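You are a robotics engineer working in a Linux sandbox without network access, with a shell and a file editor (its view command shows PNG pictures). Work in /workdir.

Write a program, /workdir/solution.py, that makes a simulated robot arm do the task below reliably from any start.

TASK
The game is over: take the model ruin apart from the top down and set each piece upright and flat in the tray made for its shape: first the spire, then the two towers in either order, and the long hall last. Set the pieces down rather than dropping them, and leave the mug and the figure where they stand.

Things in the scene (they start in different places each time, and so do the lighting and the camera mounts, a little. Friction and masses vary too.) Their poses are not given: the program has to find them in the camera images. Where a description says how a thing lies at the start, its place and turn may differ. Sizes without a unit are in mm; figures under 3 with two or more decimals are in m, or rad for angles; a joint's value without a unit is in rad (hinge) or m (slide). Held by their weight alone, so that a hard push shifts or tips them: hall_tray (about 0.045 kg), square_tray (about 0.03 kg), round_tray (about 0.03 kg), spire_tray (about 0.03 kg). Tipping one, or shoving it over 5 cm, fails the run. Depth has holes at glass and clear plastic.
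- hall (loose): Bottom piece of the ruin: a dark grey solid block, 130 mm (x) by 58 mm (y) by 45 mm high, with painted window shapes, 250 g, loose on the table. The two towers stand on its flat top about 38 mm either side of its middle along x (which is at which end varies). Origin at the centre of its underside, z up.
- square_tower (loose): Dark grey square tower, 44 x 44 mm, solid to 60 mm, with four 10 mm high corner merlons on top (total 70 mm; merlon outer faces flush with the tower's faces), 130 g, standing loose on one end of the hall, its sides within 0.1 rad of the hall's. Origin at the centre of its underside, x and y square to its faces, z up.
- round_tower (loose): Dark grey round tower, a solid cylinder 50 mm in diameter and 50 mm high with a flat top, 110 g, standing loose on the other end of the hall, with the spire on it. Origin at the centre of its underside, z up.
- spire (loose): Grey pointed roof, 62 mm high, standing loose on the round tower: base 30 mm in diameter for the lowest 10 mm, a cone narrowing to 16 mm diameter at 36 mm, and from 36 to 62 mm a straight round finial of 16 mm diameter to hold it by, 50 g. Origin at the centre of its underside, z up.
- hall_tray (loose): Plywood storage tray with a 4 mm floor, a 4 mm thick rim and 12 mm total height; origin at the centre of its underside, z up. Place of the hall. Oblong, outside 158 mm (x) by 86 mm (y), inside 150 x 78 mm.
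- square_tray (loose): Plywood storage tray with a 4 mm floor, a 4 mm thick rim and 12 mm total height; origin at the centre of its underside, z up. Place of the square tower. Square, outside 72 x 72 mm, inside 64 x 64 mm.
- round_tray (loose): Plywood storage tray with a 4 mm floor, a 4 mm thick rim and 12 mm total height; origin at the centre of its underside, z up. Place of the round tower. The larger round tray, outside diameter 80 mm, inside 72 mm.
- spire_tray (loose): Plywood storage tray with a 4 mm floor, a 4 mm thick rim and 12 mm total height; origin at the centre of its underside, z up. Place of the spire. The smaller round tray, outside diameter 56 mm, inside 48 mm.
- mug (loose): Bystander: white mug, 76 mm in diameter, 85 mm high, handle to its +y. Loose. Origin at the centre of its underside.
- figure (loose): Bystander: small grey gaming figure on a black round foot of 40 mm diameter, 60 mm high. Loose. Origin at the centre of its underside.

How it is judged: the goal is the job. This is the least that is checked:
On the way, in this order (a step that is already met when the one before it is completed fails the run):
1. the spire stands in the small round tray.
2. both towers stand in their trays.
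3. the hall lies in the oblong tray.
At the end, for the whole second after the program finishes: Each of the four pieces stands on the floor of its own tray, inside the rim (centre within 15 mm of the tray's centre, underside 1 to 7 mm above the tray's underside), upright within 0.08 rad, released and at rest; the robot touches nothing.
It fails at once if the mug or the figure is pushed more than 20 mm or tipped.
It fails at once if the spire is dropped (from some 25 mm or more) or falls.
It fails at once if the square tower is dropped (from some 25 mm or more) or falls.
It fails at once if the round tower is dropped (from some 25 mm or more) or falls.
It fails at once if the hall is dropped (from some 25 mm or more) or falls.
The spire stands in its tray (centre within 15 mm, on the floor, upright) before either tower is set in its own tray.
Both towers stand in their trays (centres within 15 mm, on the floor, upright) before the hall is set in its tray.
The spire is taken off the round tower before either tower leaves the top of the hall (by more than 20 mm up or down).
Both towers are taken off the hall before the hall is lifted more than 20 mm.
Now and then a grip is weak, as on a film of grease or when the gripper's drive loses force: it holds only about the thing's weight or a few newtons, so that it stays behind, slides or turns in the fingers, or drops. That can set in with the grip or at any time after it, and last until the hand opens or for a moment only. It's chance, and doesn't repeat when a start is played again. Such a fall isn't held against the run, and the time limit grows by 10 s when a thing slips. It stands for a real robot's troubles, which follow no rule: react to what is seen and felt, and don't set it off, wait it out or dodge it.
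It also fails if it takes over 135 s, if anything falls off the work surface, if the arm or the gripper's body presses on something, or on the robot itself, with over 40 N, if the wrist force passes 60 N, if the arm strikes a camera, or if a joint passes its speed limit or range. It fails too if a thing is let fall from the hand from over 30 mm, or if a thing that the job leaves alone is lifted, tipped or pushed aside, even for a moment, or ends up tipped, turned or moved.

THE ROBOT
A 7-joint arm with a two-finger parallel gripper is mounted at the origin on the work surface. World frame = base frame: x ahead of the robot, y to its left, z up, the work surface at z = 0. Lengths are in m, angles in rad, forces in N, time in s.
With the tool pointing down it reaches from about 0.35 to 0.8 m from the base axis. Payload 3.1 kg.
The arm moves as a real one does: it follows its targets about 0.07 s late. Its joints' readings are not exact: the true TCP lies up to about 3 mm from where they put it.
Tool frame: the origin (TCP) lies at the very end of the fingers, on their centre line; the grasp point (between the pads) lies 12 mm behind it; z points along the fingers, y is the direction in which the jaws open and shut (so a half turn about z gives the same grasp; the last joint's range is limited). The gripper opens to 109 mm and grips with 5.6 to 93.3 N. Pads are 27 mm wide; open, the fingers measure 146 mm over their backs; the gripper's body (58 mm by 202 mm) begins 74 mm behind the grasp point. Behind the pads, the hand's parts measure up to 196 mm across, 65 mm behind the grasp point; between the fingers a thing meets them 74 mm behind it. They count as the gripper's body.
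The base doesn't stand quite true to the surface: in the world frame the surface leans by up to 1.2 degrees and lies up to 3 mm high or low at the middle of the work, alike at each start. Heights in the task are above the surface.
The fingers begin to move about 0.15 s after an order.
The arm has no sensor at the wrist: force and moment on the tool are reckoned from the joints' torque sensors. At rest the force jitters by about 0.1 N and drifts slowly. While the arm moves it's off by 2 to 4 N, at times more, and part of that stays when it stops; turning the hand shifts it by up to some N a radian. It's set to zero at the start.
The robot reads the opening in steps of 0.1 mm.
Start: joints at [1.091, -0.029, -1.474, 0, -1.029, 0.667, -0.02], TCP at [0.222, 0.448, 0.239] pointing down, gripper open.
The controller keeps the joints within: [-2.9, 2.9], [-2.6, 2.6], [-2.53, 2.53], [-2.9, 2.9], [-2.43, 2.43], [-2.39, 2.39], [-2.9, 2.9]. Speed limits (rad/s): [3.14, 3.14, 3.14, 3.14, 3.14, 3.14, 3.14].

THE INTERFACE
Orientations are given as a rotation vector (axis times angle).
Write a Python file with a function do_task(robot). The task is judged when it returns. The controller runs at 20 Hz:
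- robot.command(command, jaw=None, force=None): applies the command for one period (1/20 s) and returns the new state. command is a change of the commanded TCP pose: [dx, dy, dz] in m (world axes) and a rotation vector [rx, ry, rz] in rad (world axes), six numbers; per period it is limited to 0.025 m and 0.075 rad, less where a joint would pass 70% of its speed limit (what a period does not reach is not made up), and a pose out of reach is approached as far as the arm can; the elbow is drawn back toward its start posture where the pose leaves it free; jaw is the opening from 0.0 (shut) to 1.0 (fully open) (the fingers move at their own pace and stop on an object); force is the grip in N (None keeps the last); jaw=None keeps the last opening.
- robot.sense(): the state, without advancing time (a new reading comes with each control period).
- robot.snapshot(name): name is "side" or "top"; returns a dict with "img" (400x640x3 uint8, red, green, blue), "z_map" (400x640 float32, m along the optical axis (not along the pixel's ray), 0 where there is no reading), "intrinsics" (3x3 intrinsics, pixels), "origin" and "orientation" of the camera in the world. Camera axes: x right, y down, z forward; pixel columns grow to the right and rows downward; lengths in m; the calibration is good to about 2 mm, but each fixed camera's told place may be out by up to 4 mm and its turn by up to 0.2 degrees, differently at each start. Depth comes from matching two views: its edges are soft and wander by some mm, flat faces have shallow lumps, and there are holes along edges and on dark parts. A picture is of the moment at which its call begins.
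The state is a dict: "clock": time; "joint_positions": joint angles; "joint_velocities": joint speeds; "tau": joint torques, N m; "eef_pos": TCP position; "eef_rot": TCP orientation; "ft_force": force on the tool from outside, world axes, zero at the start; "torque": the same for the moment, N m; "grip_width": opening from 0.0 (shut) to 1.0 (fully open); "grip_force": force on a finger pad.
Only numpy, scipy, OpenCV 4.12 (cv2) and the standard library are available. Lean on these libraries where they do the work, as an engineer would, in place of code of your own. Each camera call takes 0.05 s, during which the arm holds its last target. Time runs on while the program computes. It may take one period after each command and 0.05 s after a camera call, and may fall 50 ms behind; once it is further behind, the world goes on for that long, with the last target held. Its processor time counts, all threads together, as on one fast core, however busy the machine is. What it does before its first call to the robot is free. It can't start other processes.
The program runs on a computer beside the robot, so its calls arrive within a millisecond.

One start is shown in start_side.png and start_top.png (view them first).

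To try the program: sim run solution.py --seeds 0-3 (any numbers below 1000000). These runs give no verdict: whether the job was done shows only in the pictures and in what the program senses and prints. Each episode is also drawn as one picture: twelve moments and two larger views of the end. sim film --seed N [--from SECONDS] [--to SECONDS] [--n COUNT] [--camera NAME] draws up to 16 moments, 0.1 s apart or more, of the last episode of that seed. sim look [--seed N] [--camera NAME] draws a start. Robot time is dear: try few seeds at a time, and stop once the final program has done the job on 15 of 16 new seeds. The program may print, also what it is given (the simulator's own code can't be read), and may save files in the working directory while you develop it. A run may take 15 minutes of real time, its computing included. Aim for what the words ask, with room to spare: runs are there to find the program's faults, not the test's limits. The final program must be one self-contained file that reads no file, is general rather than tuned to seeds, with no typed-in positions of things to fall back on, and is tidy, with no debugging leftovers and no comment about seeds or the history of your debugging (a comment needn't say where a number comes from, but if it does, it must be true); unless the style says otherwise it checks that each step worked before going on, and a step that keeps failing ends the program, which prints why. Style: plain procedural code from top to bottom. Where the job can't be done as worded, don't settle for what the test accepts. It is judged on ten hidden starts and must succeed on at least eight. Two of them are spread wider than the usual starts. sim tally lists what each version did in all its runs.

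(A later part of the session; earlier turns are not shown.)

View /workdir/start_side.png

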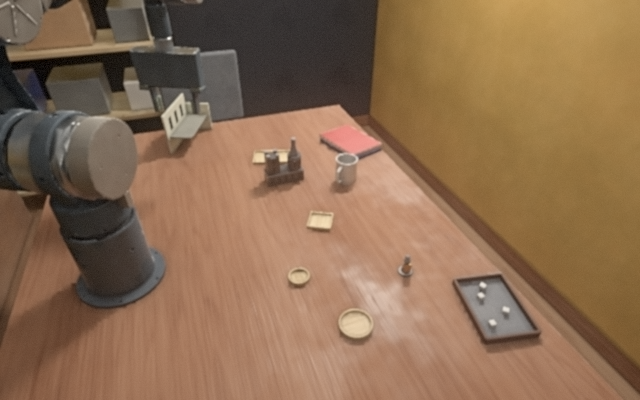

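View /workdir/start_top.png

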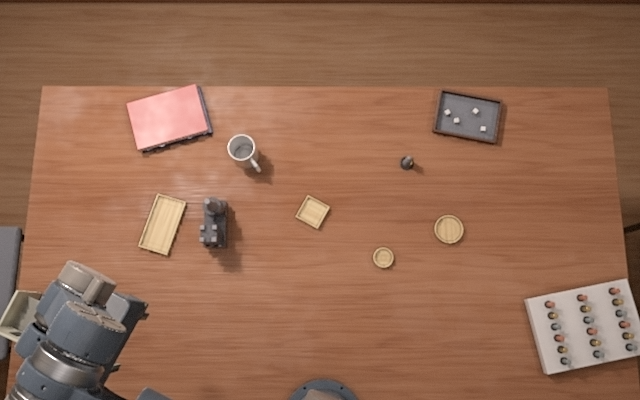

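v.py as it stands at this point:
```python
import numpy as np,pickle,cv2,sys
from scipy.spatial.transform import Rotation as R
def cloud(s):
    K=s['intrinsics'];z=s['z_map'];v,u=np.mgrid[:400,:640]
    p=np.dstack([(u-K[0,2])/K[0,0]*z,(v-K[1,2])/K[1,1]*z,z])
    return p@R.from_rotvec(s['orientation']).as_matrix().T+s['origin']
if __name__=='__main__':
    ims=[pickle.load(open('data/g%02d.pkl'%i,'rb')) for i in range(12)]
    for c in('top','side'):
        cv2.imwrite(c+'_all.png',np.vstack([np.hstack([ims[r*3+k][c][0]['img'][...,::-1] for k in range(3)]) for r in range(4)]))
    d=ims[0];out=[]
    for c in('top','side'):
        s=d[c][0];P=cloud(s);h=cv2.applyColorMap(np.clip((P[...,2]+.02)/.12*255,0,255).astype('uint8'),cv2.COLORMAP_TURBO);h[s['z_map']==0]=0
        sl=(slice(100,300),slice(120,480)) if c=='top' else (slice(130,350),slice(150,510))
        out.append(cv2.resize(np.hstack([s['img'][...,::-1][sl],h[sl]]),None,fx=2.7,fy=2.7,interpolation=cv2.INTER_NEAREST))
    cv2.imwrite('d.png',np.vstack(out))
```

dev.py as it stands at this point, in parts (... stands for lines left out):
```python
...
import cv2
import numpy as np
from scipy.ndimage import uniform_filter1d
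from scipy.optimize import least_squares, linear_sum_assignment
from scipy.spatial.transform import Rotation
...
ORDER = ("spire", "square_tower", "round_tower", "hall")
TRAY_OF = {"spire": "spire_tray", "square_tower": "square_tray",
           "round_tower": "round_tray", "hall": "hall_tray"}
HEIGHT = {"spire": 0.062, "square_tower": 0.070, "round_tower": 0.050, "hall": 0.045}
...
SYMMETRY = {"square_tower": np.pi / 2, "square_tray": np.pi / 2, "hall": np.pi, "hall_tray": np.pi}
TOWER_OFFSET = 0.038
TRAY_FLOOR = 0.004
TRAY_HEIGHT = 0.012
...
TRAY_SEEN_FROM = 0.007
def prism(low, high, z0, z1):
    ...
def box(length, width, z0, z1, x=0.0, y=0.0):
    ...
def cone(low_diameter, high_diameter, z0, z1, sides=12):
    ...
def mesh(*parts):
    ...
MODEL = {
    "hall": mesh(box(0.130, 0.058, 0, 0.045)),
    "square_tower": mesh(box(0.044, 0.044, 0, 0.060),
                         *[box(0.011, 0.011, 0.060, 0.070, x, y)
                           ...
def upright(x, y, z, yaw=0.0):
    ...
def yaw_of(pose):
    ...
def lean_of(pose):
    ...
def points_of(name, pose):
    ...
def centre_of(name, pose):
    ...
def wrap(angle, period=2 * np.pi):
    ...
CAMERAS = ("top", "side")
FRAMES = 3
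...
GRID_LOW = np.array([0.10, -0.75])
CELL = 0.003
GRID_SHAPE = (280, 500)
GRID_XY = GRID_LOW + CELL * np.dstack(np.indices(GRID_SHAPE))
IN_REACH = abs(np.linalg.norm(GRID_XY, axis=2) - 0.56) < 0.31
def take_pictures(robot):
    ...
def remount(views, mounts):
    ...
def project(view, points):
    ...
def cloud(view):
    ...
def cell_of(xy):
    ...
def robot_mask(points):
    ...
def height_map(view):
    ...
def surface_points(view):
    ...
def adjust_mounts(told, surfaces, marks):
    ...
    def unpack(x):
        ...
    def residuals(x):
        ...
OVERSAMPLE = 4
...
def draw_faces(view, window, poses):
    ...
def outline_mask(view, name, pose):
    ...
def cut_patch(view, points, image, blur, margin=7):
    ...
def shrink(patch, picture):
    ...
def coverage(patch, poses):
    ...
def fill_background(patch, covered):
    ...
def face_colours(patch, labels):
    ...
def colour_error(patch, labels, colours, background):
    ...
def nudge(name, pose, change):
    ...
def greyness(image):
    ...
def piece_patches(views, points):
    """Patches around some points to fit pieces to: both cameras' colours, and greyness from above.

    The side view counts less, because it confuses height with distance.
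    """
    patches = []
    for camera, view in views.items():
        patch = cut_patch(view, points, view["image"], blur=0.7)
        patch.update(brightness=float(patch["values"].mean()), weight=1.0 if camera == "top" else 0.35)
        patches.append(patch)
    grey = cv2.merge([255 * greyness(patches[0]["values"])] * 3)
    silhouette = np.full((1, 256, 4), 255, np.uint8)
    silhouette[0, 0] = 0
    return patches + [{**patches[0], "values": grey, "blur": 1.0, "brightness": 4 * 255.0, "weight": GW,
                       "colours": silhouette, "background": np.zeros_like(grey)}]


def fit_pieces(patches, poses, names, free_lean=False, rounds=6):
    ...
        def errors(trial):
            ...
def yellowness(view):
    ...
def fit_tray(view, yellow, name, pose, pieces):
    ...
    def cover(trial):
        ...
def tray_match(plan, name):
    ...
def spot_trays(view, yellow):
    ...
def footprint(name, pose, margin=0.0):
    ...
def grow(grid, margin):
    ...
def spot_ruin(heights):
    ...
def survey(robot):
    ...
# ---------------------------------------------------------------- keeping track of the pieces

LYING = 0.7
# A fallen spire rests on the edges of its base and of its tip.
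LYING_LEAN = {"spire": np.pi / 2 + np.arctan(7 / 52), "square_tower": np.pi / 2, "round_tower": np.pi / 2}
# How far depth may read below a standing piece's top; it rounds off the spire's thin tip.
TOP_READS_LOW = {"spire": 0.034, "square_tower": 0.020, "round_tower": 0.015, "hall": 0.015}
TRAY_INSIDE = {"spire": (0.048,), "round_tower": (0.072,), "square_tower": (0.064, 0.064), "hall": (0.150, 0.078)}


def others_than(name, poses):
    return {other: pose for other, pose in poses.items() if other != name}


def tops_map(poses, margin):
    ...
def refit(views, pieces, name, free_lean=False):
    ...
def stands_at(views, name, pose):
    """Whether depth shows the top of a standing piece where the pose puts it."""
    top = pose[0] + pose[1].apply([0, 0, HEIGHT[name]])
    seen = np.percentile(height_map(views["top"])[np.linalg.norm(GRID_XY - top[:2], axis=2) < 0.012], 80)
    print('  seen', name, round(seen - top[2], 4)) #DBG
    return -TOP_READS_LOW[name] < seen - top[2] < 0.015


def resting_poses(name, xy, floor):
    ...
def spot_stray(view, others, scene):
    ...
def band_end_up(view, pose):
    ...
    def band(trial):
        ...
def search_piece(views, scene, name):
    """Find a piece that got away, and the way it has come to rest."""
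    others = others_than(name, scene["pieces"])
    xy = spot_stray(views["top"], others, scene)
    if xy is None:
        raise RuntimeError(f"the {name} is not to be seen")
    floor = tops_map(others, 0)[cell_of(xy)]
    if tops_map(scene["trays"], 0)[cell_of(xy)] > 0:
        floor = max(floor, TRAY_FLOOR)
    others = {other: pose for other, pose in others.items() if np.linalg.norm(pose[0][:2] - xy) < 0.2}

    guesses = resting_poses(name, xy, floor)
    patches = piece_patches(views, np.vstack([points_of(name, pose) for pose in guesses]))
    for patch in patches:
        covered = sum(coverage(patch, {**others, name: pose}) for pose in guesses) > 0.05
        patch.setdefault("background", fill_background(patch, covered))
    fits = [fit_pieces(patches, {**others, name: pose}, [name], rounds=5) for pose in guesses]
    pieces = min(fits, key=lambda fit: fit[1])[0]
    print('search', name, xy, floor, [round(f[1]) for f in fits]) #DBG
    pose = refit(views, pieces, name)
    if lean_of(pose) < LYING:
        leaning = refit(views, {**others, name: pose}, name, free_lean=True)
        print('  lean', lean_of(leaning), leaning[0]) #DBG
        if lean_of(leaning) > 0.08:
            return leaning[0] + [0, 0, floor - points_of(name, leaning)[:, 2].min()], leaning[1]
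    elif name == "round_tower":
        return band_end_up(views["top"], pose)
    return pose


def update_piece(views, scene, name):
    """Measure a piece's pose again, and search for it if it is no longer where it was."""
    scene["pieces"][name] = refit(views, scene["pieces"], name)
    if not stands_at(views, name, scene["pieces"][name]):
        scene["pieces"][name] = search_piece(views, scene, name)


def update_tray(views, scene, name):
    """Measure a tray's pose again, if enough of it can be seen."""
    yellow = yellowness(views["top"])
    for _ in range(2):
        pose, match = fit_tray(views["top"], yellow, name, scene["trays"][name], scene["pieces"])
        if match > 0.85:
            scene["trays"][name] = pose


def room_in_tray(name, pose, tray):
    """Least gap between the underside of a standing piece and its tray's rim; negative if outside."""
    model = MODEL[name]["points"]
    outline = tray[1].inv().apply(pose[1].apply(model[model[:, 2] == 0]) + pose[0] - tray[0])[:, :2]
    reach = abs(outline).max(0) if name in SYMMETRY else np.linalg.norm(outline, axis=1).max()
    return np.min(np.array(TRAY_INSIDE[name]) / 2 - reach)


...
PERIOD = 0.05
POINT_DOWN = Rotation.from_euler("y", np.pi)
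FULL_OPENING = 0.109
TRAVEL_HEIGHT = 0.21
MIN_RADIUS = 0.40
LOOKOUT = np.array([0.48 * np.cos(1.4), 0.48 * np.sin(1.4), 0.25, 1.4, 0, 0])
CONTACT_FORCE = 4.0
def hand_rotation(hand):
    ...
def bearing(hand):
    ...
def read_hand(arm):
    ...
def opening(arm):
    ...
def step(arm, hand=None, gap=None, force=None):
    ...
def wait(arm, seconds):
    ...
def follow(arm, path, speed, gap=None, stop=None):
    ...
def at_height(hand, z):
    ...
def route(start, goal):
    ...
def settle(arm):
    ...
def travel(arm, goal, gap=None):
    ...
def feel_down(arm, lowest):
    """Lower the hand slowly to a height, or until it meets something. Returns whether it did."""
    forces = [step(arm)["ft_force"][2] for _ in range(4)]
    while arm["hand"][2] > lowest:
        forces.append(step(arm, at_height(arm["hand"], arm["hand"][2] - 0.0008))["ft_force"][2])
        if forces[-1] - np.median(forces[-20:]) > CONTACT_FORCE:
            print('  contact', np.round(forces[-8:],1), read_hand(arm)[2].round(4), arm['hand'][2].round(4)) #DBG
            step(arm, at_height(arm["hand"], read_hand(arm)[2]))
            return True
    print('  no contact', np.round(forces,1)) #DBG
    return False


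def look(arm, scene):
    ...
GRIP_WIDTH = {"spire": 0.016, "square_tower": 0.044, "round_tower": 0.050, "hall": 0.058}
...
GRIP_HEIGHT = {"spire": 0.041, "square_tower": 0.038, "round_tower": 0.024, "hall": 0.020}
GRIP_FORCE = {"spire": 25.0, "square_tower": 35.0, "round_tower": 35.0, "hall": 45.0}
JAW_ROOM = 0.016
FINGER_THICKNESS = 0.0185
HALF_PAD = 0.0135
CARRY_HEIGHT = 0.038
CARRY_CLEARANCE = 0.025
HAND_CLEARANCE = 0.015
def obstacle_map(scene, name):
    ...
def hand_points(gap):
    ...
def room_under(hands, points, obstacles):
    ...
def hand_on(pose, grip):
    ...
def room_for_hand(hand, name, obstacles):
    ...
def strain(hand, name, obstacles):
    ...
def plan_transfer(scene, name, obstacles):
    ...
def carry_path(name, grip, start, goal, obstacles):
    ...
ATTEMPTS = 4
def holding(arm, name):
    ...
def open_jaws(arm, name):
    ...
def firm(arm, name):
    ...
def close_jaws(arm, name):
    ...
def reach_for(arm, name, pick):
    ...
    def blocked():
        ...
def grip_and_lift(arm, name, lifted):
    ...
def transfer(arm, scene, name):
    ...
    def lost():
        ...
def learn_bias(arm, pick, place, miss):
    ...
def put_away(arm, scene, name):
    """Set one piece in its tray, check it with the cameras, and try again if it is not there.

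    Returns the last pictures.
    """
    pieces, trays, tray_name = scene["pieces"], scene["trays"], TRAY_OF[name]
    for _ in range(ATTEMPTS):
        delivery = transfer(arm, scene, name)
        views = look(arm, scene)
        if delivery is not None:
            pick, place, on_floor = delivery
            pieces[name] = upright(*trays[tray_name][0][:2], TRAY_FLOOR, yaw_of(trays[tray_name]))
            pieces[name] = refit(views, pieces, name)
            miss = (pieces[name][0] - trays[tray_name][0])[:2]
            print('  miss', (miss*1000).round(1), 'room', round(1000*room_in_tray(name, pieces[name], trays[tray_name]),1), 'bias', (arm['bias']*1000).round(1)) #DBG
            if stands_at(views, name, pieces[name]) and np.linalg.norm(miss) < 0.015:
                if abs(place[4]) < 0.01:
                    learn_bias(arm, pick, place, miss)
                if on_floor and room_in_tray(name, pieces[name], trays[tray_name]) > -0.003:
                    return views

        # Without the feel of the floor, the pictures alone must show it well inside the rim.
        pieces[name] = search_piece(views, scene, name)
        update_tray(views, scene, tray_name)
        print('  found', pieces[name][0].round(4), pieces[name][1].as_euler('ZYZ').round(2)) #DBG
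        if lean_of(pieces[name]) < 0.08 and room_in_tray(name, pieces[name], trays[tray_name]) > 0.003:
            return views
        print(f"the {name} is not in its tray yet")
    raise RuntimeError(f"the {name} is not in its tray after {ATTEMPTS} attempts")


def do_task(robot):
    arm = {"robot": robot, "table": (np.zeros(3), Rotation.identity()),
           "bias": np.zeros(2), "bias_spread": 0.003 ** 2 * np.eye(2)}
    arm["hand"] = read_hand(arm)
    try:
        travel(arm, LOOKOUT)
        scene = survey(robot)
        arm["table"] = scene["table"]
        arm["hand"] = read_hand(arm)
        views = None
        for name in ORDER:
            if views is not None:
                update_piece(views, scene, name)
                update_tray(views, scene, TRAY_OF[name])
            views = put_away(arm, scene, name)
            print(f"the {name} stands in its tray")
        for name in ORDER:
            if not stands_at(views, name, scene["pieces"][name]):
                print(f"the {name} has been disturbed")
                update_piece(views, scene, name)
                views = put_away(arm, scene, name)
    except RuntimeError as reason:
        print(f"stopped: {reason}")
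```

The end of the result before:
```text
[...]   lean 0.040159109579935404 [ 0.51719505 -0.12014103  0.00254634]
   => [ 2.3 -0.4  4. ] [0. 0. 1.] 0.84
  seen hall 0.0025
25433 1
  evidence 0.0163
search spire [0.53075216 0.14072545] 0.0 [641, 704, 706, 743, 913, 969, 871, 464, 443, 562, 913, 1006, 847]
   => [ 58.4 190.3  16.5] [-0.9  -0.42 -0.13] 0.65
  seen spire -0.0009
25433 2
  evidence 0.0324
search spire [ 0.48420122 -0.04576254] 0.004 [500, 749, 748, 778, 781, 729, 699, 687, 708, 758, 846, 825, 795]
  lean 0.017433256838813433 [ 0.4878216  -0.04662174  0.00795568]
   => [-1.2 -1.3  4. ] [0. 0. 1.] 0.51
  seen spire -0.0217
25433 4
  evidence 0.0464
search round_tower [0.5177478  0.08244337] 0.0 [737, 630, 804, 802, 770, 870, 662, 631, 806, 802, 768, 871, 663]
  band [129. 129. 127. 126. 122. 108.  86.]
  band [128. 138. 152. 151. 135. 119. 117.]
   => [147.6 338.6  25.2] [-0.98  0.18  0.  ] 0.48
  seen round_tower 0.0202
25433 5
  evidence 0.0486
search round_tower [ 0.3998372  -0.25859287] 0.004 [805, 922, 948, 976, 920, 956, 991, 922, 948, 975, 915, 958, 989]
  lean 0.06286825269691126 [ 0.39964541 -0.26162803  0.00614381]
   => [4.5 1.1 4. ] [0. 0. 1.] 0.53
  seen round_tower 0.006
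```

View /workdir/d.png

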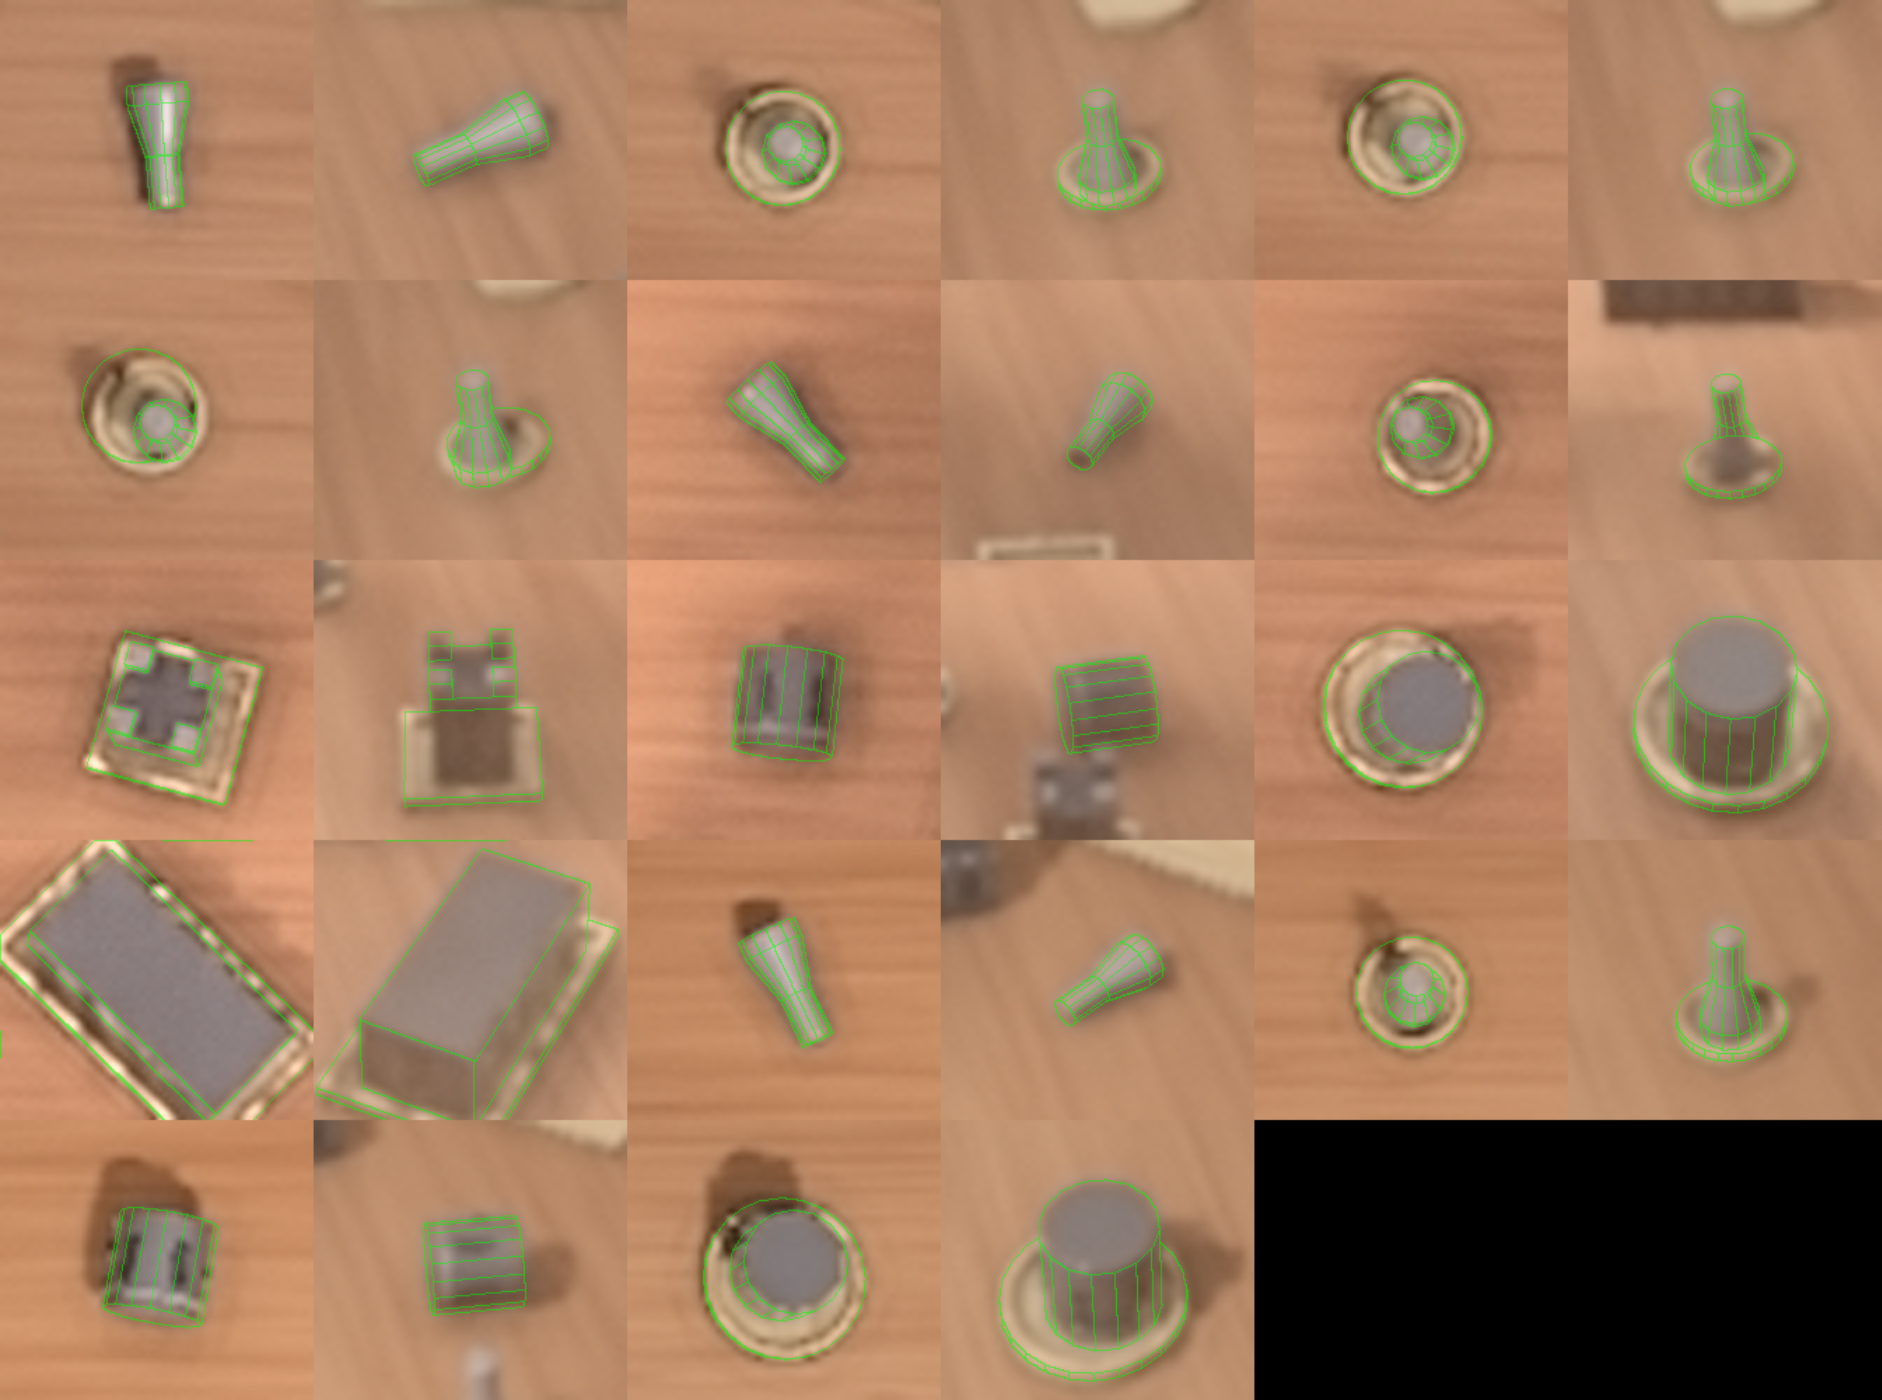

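```bash
cd /workdir; cat > t8.py <<'E'
import pickle,numpy as np,dev as S,t1
for i in range(12):
    d=pickle.load(open('data/g%02d.pkl'%i,'rb'));o=[]
    for g in(0,2.):
        S.GW=g;o.append(S.survey(t1.Rb(d))['pieces'])
    print(i,[((o[1][n][0]-o[0][n][0])[:2]*1000).round(1).tolist() for n in S.ORDER],round(S.yaw_of(o[1]['square_tower'])-S.yaw_of(o[0]['square_tower']),3),((o[1]['spire'][0]-o[1]['round_tower'][0])[:2]*1000).round(1))
E
OMP_NUM_THREADS=1 python3 t8.py
python3 - <<'E'
s=open('dev.py').read()
def rep(a,b,n=1):
    global s
    assert s.count(a)>=1,a
    s=s.replace(a,b)
rep('GW=2.0\n','');rep('"weight": GW','"weight": 2.0')
rep('''TRAY_INSIDE =''','''# A fitted lean below this is noise: a piece that rests on a rim leans further.
LEAN_NOISE = {"spire": 0.14, "square_tower": 0.09, "round_tower": 0.09, "hall": 0.07}
TRAY_INSIDE =''')
rep('lean_of(leaning) > 0.08','lean_of(leaning) > LEAN_NOISE[name]')
a=s.index('def room_in_tray');b=s.index('# ------',a)
s=s[:a]+'''def seated(scene, name, margin):
    """Whether a piece stands upright with at least margin between its underside and its tray's rim."""
    pose, tray, model = scene["pieces"][name], scene["trays"][TRAY_OF[name]], MODEL[name]["points"]
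    outline = tray[1].inv().apply(points_of(name, pose)[model[:, 2] == 0] - tray[0])[:, :2]
    reach = abs(outline).max(0) if name in SYMMETRY else np.linalg.norm(outline, axis=1).max()
    print('  room', name, round(1000*np.min(np.array(TRAY_INSIDE[name]) / 2 - reach),1)) #DBG
    return lean_of(pose) < LEAN_NOISE[name] and np.all(reach + margin < np.array(TRAY_INSIDE[name]) / 2)


'''+s[b:]
rep("'room', round(1000*room_in_tray(name, pieces[name], trays[tray_name]),1), ","")
rep('room_in_tray(name, pieces[name], trays[tray_name]) > -0.003','seated(scene, name, -0.003)')
rep('lean_of(pieces[name]) < 0.08 and room_in_tray(name, pieces[name], trays[tray_name]) > 0.003','seated(scene, name, 0.002)')
rep('''            if not stands_at(views, name, scene["pieces"][name]):
                print(f"the {name} has been disturbed")
                update_piece(views, scene, name)
''','''            update_piece(views, scene, name)
            if not seated(scene, name, -0.004):
                print(f"the {name} has been disturbed")
''')
s=s.replace("    print('  no contact', np.round(forces,1)) #DBG","    print('  no contact') #DBG").replace("            print('  contact', np.round(forces[-8:],1), read_hand(arm)[2].round(4), arm['hand'][2].round(4)) #DBG\n","").replace("    print('  seen', name, round(seen - top[2], 4)) #DBG\n","")
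open('dev.py','w').write(s)
E
cat > drop.txt <<'E'

_fo=follow; _n=[0]; _rng=np.random.default_rng(); _which=set(_rng.choice(4,2,replace=False)); _seen=set(); _tr=transfer; _cur=[None]
def transfer(arm,scene,name):
    k=ORDER.index(name);_cur[0]=name if (k in _which and k not in _seen) else None;_seen.add(k);return _tr(arm,scene,name)
def follow(arm,path,speed,gap=None,stop=None):
    if _cur[0] and stop is not None and stop.__name__=='lost':
        name=_cur[0];_cur[0]=None;L=np.linalg.norm(path[-1,:2]-path[0,:2]);k0=int(_rng.uniform(.15,.9)*(L/.25*20+8));c=[0]
        def st():
            c[0]+=1
            if c[0]==k0: print('LET GO',name,arm['hand'].round(3));step(arm,gap=GRIP_WIDTH[name]+.006)
            if c[0]==k0+3: step(arm,gap=0.)
            return c[0]>k0+6 and stop() or c[0]<k0 and stop()
        return _fo(arm,path,speed,gap,st)
    return _fo(arm,path,speed,gap,stop)
E
rm data/r*; cat dev.py drop.txt harness.txt > run.py; sim run run.py --seeds 12-15 | grep -v "stands in"
```

```text
0 [[0.1, -0.1], [0.1, -0.0], [-0.3, 0.0], [2.0, -1.2]] 0.0 [1.6 0.3]
1 [[-0.2, 0.0], [0.1, 0.1], [-1.1, -0.7], [3.3, 0.7]] 0.001 [1.3 3.6]
2 [[0.2, 0.2], [0.2, -0.1], [0.7, -0.1], [5.5, 7.5]] -0.011 [-0.1  2.5]
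3 [[0.6, 0.6], [-0.1, -0.2], [0.2, -0.8], [3.6, 8.6]] -0.007 [-0.3  3.6]
4 [[-0.0, -0.1], [0.1, -0.2], [-0.5, -0.9], [-0.1, 3.4]] -0.001 [-1.2  0.5]
5 [[-0.0, 0.0], [0.1, -0.1], [-0.0, 0.2], [2.7, -2.6]] 0.002 [-2.2  3.5]
6 [[-0.0, 0.0], [0.1, 0.1], [0.0, -0.0], [-0.0, -1.6]] 0.0 [-0.7  0.7]
7 [[-0.1, -0.1], [0.1, -0.6], [0.5, 0.5], [9.3, 2.7]] -0.002 [-0.1 -3.7]
8 [[-0.1, 0.1], [0.2, 0.0], [-0.9, 1.2], [1.4, 1.4]] -0.011 [ 2.4 -0.3]
9 [[-0.1, 0.0], [-0.1, 0.0], [0.1, -0.1], [-0.8, -2.1]] -0.001 [10.2  4. ]
10 [[-0.1, -0.2], [-0.3, -0.5], [0.1, -0.8], [-0.1, 1.4]] 0.002 [-2.1  2.6]
11 [[-0.1, 0.0], [-0.1, -0.1], [-4.7, -4.6], [2.4, 3.2]] 0.002 [0.1 1. ]
seed 12: ran (116.39 s, 3.74 s of it while the program computed)
  peaks (forces smoothed over 0.04 s; joint_speed as a share of its limit): {'wrist_N': 9.74, 'joint_speed': 0.39}
  printed:
    pid 2543
    2.8 spire pick [ 0.445  0.135  0.136 -0.393  0.     0.   ] place [ 0.618 -0.294  0.045 -0.393  0.     0.   ] top 0.181 strain 0.1 0.0
      dz 0.2 w 0.0152
      miss [ 3.5 -2. ] bias [0. 0.]
      room spire 4.7
    20.8 square_tower pick [ 0.511  0.106  0.083 -0.393  0.     0.   ] place [0.524 0.467 0.042 0.051 0.    0.   ] top 0.158 strain 0.1 0.1
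      dz 27.1 w 0.0437
      miss [-12.1   9.1] bias [-0.1 -0.3]
      evidence 0.05
    search square_tower [0.50848898 0.47601189] 0.004 [1519, 1796, 1797, 1518, 1888, 1978, 1788, 1845, 1973, 2022, 2016, 2016, 1845, 1797, 1913, 1875]
      lean 0.011853010579369362 [0.51020799 0.47586731 0.00744191]
      found [0.5107 0.4764 0.004 ] [1.38 0.   0.  ]
      room square_tower -7.3
    the square_tower is not in its tray yet
    36.5 square_tower pick [0.511 0.476 0.042 1.377 0.    0.   ] place [0.524 0.467 0.042 1.622 0.    0.   ] top 0.08 strain 0.1 0.2
      dz 0.1 w 0.0437
      miss [-2.   0.9] bias [-0.1 -0.3]
      room square_tower 8.0
    51.5 round_tower pick [0.443 0.135 0.069 0.393 0.    0.   ] place [0.534 0.279 0.028 0.393 0.    0.   ] top 0.101 strain 0.0 0.0
    LET GO round_tower [0.462 0.165 0.094 0.393 0.    0.   ]
    the round_tower slipped out of the fingers
      evidence 0.0466
    search round_tower [0.49178128 0.22904702] 0.0 [1105, 1248, 1057, 949, 1036, 1319, 1217, 1242, 1055, 948, 1030, 1327, 1218]
      band [110. 117. 119. 119. 117. 115. 114.]
      band [126. 138. 126. 106. 103. 114. 123.]
      found [0.4815 0.2088 0.0252] [1.09 1.57 0.  ]
      room round_tower -60.1
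    the round_tower is not in its tray yet
    63.6 round_tower pick [0.493 0.23  0.025 1.088 0.75  0.   ] place [ 0.535  0.28   0.028  0.785 -0.821 -0.   ] top 0.078 strain 2.5 2.1
      dz -0.9 w 0.0488
      miss [3.5 5.7] bias [-1.8  0.2]
      room round_tower 4.1
    83.1 hall pick [ 0.479  0.121  0.02  -0.441  0.     0.   ] place [ 0.404 -0.152  0.024 -0.926  0.     0.   ] top 0.058 strain 0.1 0.1
    LET GO hall [ 0.44  -0.022  0.058 -0.694  0.     0.   ]
    the hall slipped out of the fingers
      evidence 0.0468
    search hall [ 0.43362733 -0.04454172] 0.0 [4484, 6463, 7144, 6315, 4250, 2498, 2126, 2460]
      lean 0.020853067009490144 [ 0.43677102 -0.04667907 -0.0040526 ]
      found [ 0.436  -0.0463  0.    ] [2.34 0.   0.  ]
      room hall -86.9
    the hall is not in its tray yet
    97.1 hall pick [ 0.436 -0.046  0.02  -0.797  0.     0.   ] place [ 0.404 -0.152  0.024 -0.929  0.     0.   ] top 0.058 strain 0.1 0.1
      dz -0.4 w 0.0577
      miss [ 2.2 -0. ] bias [-1.8  0.2]
      room hall 7.9
      room spire 4.6
      room square_tower 8.0
      room round_tower 4.1
      room hall 7.9
    end 115.0 data/r2543
seed 13: stopped at 135.01 s: out of time (135.01 s, 4.2 s of it while the program computed)
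  peaks (forces smoothed over 0.04 s; joint_speed as a share of its limit): {'wrist_N': 15.17, 'joint_speed': 0.7}
  printed:
    pid 2545
    2.8 spire pick [ 0.432 -0.413  0.136 -0.393  0.     0.   ] place [ 0.621 -0.009  0.045 -0.393  0.     0.   ] top 0.181 strain 0.1 0.1
    LET GO spire [ 0.453 -0.367  0.181 -0.393  0.     0.   ]
    the spire slipped out of the fingers
      evidence 0.0185
    search spire [ 0.42332417 -0.2465754 ] 0.0 [673, 1028, 1031, 859, 746, 719, 753, 1033, 1096, 981, 574, 493, 680]
      found [ 0.4161 -0.2284  0.0165] [-1.16  1.7   0.  ]
      room spire -290.1
    the spire is not in its tray yet
    16.6 spire pick [ 0.432 -0.266  0.011 -1.157  0.45   0.   ] place [ 0.621 -0.009  0.045 -0.785 -1.255  0.   ] top 0.083 strain 10.9 4.0
      dz -7.3 w 0.0152
      miss [1.7 2.8] bias [0. 0.]
      evidence 0.0261
    search spire [ 0.62165439 -0.00791247] 0.004 [526, 840, 896, 885, 877, 822, 794, 869, 850, 813, 797, 826, 819]
      lean 0.14072133283051752 [ 0.62812614 -0.00295139  0.00184837]
      found [ 0.6281 -0.003   0.0061] [-2.97  0.14  2.97]
      room spire -0.6
    the spire is not in its tray yet
    41.1 spire pick [ 0.622 -0.004  0.047  0.    -0.139  0.024] place [ 0.621 -0.009  0.045  0.     0.     0.   ] top 0.081 strain 0.3 0.0
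      dz 1.8 w 0.0153
      miss [-6.2 -1. ] bias [0. 0.]
      room spire 2.6
    58.9 square_tower pick [ 0.495 -0.362  0.083  0.811  0.     0.   ] place [ 0.525 -0.189  0.042  0.435  0.     0.   ] top 0.121 strain 0.3 0.2
       GRIP t=66.24 f=11.1 w=43.8 [ 0.495 -0.36   0.091]
    the grip on the square_tower is not firm
      dz 0.0 w 0.0437
      miss [-0.1 -0. ] bias [-0.  -0.8]
      room square_tower 9.7
    78.7 round_tower pick [ 0.432 -0.412  0.069 -0.     0.     0.   ] place [ 0.57   0.38   0.028 -0.     0.     0.   ] top 0.123 strain 0.2 0.1
    LET GO round_tower [ 0.513  0.049  0.062 -0.     0.     0.   ]
    the round_tower slipped out of the fingers
      evidence 0.0492
    search round_tower [0.48961907 0.12457211] 0.004 [1035, 1232, 1186, 1310, 1019, 963, 1173, 1225, 1186, 1301, 1021, 963, 1172]
      band [104. 115. 126. 126. 111. 101. 124.]
      band [111. 111. 110. 108. 102.  97.  96.]
      found [0.5007 0.0999 0.0292] [1.96 1.57 0.  ]
      room round_tower -268.4
    the round_tower is not in its tray yet
    93.9 round_tower pick [ 0.492  0.122  0.029  1.961  0.45  -0.   ] place [ 0.571  0.38   0.028  0.785 -1.121  0.   ] top 0.078 strain 2.1 2.6
      dz -6.0 w 0.0478
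      miss [4.  7.6] bias [-0.1 -0.8]
      evidence 0.0487
    search round_tower [0.5728132  0.38682585] 0.004 [806, 956, 1087, 991, 946, 1056, 943, 957, 1102, 987, 947, 1050, 941]
      lean 0.3124868804551068 [0.58227555 0.4006053  0.00333941]
      found [0.5823 0.4006 0.0116] [-2.16  0.31  2.16]
      room round_tower -11.6
    the round_tower is not in its tray yet
    114.5 round_tower pick [ 0.578  0.394  0.034 -0.395 -0.061  0.307] place [ 0.571  0.38   0.028 -0.393  0.     0.   ] top 0.07 strain 0.4 0.2
      dz 10.9 w 0.0513
      miss [0.7 4. ] bias [-0.1 -0.8]
      evidence 0.0499
    search round_tower [0.5688275  0.38008157] 0.004 [948, 1042, 1274, 1138, 1147, 1129, 1018, 1040, 1278, 1137, 1143, 1138, 1018]
      lean 0.28887159491297226 [0.57501751 0.39302585 0.01492239]
      found [0.575  0.393  0.0112] [-1.96  0.29  1.98]
      room round_tower -1.9
    the round_tower is not in its tray yet
    130.7 round_tower pick [ 0.572  0.387  0.034 -0.378 -0.005  0.289] place [ 0.571  0.38   0.028 -0.393  0.     0.   ] top 0.07 strain 0.2 0.2
seed 14: ran (135.1 s, 5.6 s of it while the program computed)
  peaks (forces smoothed over 0.04 s; joint_speed as a share of its limit): {'wrist_N': 12.79, 'joint_speed': 0.62}
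  printed:
    pid 2547
    2.7 spire pick [0.436 0.321 0.136 1.178 0.    0.   ] place [0.512 0.144 0.045 1.178 0.    0.   ] top 0.181 strain 0.1 0.2
      dz -0.2 w 0.0153
      miss [1.1 2.1] bias [0. 0.]
      room spire 6.4
    18.9 square_tower pick [ 0.469  0.25   0.083 -1.237  0.     0.   ] place [ 0.577 -0.029  0.042 -0.611  0.     0.   ] top 0.129 strain 0.3 0.1
    LET GO square_tower [ 0.499  0.173  0.129 -1.064  0.     0.   ]
    the square_tower slipped out of the fingers
      evidence 0.0494
    search square_tower [0.4729981  0.17761192] 0.0 [2498, 2412, 2420, 2574, 2517, 2751, 2620, 2205, 1889, 2265, 2441, 2738, 2635, 2287, 1976, 2177]
      found [0.4908 0.1525 0.022 ] [2.1  1.57 0.  ]
      room square_tower -151.6
    the square_tower is not in its tray yet
    32.9 square_tower pick [0.472 0.185 0.022 2.102 0.45  0.   ] place [ 0.577 -0.028  0.042  0.96  -1.121 -0.   ] top 0.13 strain 10.6 4.0
      dz 9.6 w 0.0439
      miss [ 2.5 -0. ] bias [ 0.2 -0.1]
      evidence 0.05
    search square_tower [ 0.57654457 -0.02854073] 0.004 [1694, 1529, 1350, 1350, 2012, 1765, 1745, 1964, 1879, 1955, 2037, 1925, 1870, 1956, 1942, 1876]
      lean 0.11427505176488202 [ 0.58488364 -0.02961096  0.01238259]
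      found [ 0.5849 -0.0296  0.0074] [ 3.    0.11 -2.05]
      room square_tower 2.8
    the square_tower is not in its tray yet
    53.1 square_tower pick [ 0.581 -0.029  0.045 -0.629 -0.101  0.053] place [ 0.577 -0.028  0.042 -0.611  0.     0.   ] top 0.083 strain 0.4 0.1
      dz 4.3 w 0.0484
      miss [-5.9 -0.9] bias [ 0.2 -0.1]
      room square_tower 4.4
    69.1 round_tower pick [0.437 0.321 0.069 0.    0.    0.   ] place [ 0.513 -0.271  0.028 -0.     0.     0.   ] top 0.115 strain 0.1 0.1
      dz -5.6 w 0.0493
      miss [4.4 4.1] bias [-1.3 -3.1]
      evidence 0.0467
    search round_tower [ 0.51466228 -0.26696236] 0.004 [1003, 1182, 1122, 1120, 1193, 1196, 1165, 1181, 1124, 1123, 1189, 1197, 1164]
      lean 0.187335724253558 [ 0.52398577 -0.26973256  0.00880636]
      found [ 0.524  -0.2697  0.0086] [ 2.93  0.19 -2.93]
      room round_tower -0.2
    the round_tower is not in its tray yet
    88.3 round_tower pick [ 0.52  -0.269  0.032 -0.397 -0.184  0.034] place [ 0.513 -0.271  0.028 -0.393  0.     0.   ] top 0.067 strain 0.4 0.0
      dz 7.2 w 0.0494
      miss [-4.3  2.9] bias [-1.4 -1.1]
      evidence 0.0471
    search round_tower [ 0.50436929 -0.26648341] 0.004 [1021, 1168, 1132, 1105, 1231, 1180, 1139, 1166, 1131, 1110, 1230, 1176, 1135]
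      lean 0.09220995613481221 [ 0.51057047 -0.26965783  0.00758512]
      found [ 0.5106 -0.2697  0.0063] [ 2.84  0.09 -2.84]
      room round_tower 8.1
    the round_tower is not in its tray yet
    105.7 round_tower pick [ 0.508 -0.269  0.03  -0.393 -0.092  0.009] place [ 0.513 -0.271  0.028 -0.393  0.     0.   ] top 0.065 strain 0.2 0.0
       GRIP t=114.78 f=17.0 w=49.5 [ 0.514 -0.269  0.063]
    the round_tower slipped out of the fingers
      evidence 0.0466
    search round_tower [ 0.5155446  -0.26847537] 0.004 [951, 1211, 1153, 1068, 1148, 1228, 1163, 1217, 1153, 1068, 1144, 1231, 1166]
      lean 0.007132088820910501 [ 0.51695763 -0.27096983  0.00551646]
      found [ 0.5175 -0.2707  0.004 ] [0. 0. 0.]
      room round_tower 5.9
    120.5 hall pick [0.453 0.287 0.02  1.989 0.    0.   ] place [ 0.407 -0.446  0.024  0.522  0.     0.   ] top 0.111 strain 0.3 0.3
    LET GO hall [0.445 0.164 0.107 1.743 0.    0.   ]
    the hall slipped out of the fingers
      evidence 0.0448
    search hall [0.44854613 0.13595013] 0.0 [6992, 6808, 5035, 3696, 2537, 2716, 4599, 6024]
      lean 0.06187370815767397 [ 0.45291909  0.13573546 -0.00108336]
      found [ 0.451   0.1348 -0.    ] [1.63 0.   0.  ]
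      room hall -513.5
    the hall is not in its tray yet
    stopped: there is no room for the hand to move the hall
    end 133.7 data/r2547
seed 15: ran (34.08 s, 1.82 s of it while the program computed)
  peaks (forces smoothed over 0.04 s; joint_speed as a share of its limit): {'wrist_N': 8.95, 'joint_speed': 0.49}
  printed:
    pid 2548
    2.6 spire pick [0.649 0.064 0.136 0.393 0.    0.   ] place [0.525 0.182 0.045 0.393 0.    0.   ] top 0.163 strain 0.1 0.0
      dz -0.3 w 0.0153
      miss [1.8 4.3] bias [0. 0.]
      room spire 4.1
    18.6 square_tower pick [ 0.663 -0.011  0.083  1.771  0.     0.   ] place [0.415 0.447 0.042 2.056 0.    0.   ] top 0.158 strain 0.4 0.2
    LET GO square_tower [0.514 0.264 0.125 1.942 0.    0.   ]
    the square_tower slipped out of the fingers
      evidence 0.0414
    search square_tower [0.55124365 0.22476904] 0.0 [1511, 1507, 1533, 1540, 1630, 1692, 1656, 1600, 1221, 1246, 1655, 1727, 1652, 1518, 1088, 1093]
      found [0.5302 0.2496 0.022 ] [-0.83  1.57  0.  ]
      room square_tower -201.8
    the square_tower is not in its tray yet
    stopped: there is no room for the hand to move the square_tower
    end 32.8 data/r2548
seed 12 drawn, picture: /workdir/pics/film_30_12.png
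seed 13 drawn, picture: /workdir/pics/film_30_13.png
seed 14 drawn, picture: /workdir/pics/film_30_14.png
seed 15 drawn, picture: /workdir/pics/film_30_15.png
4 run
```

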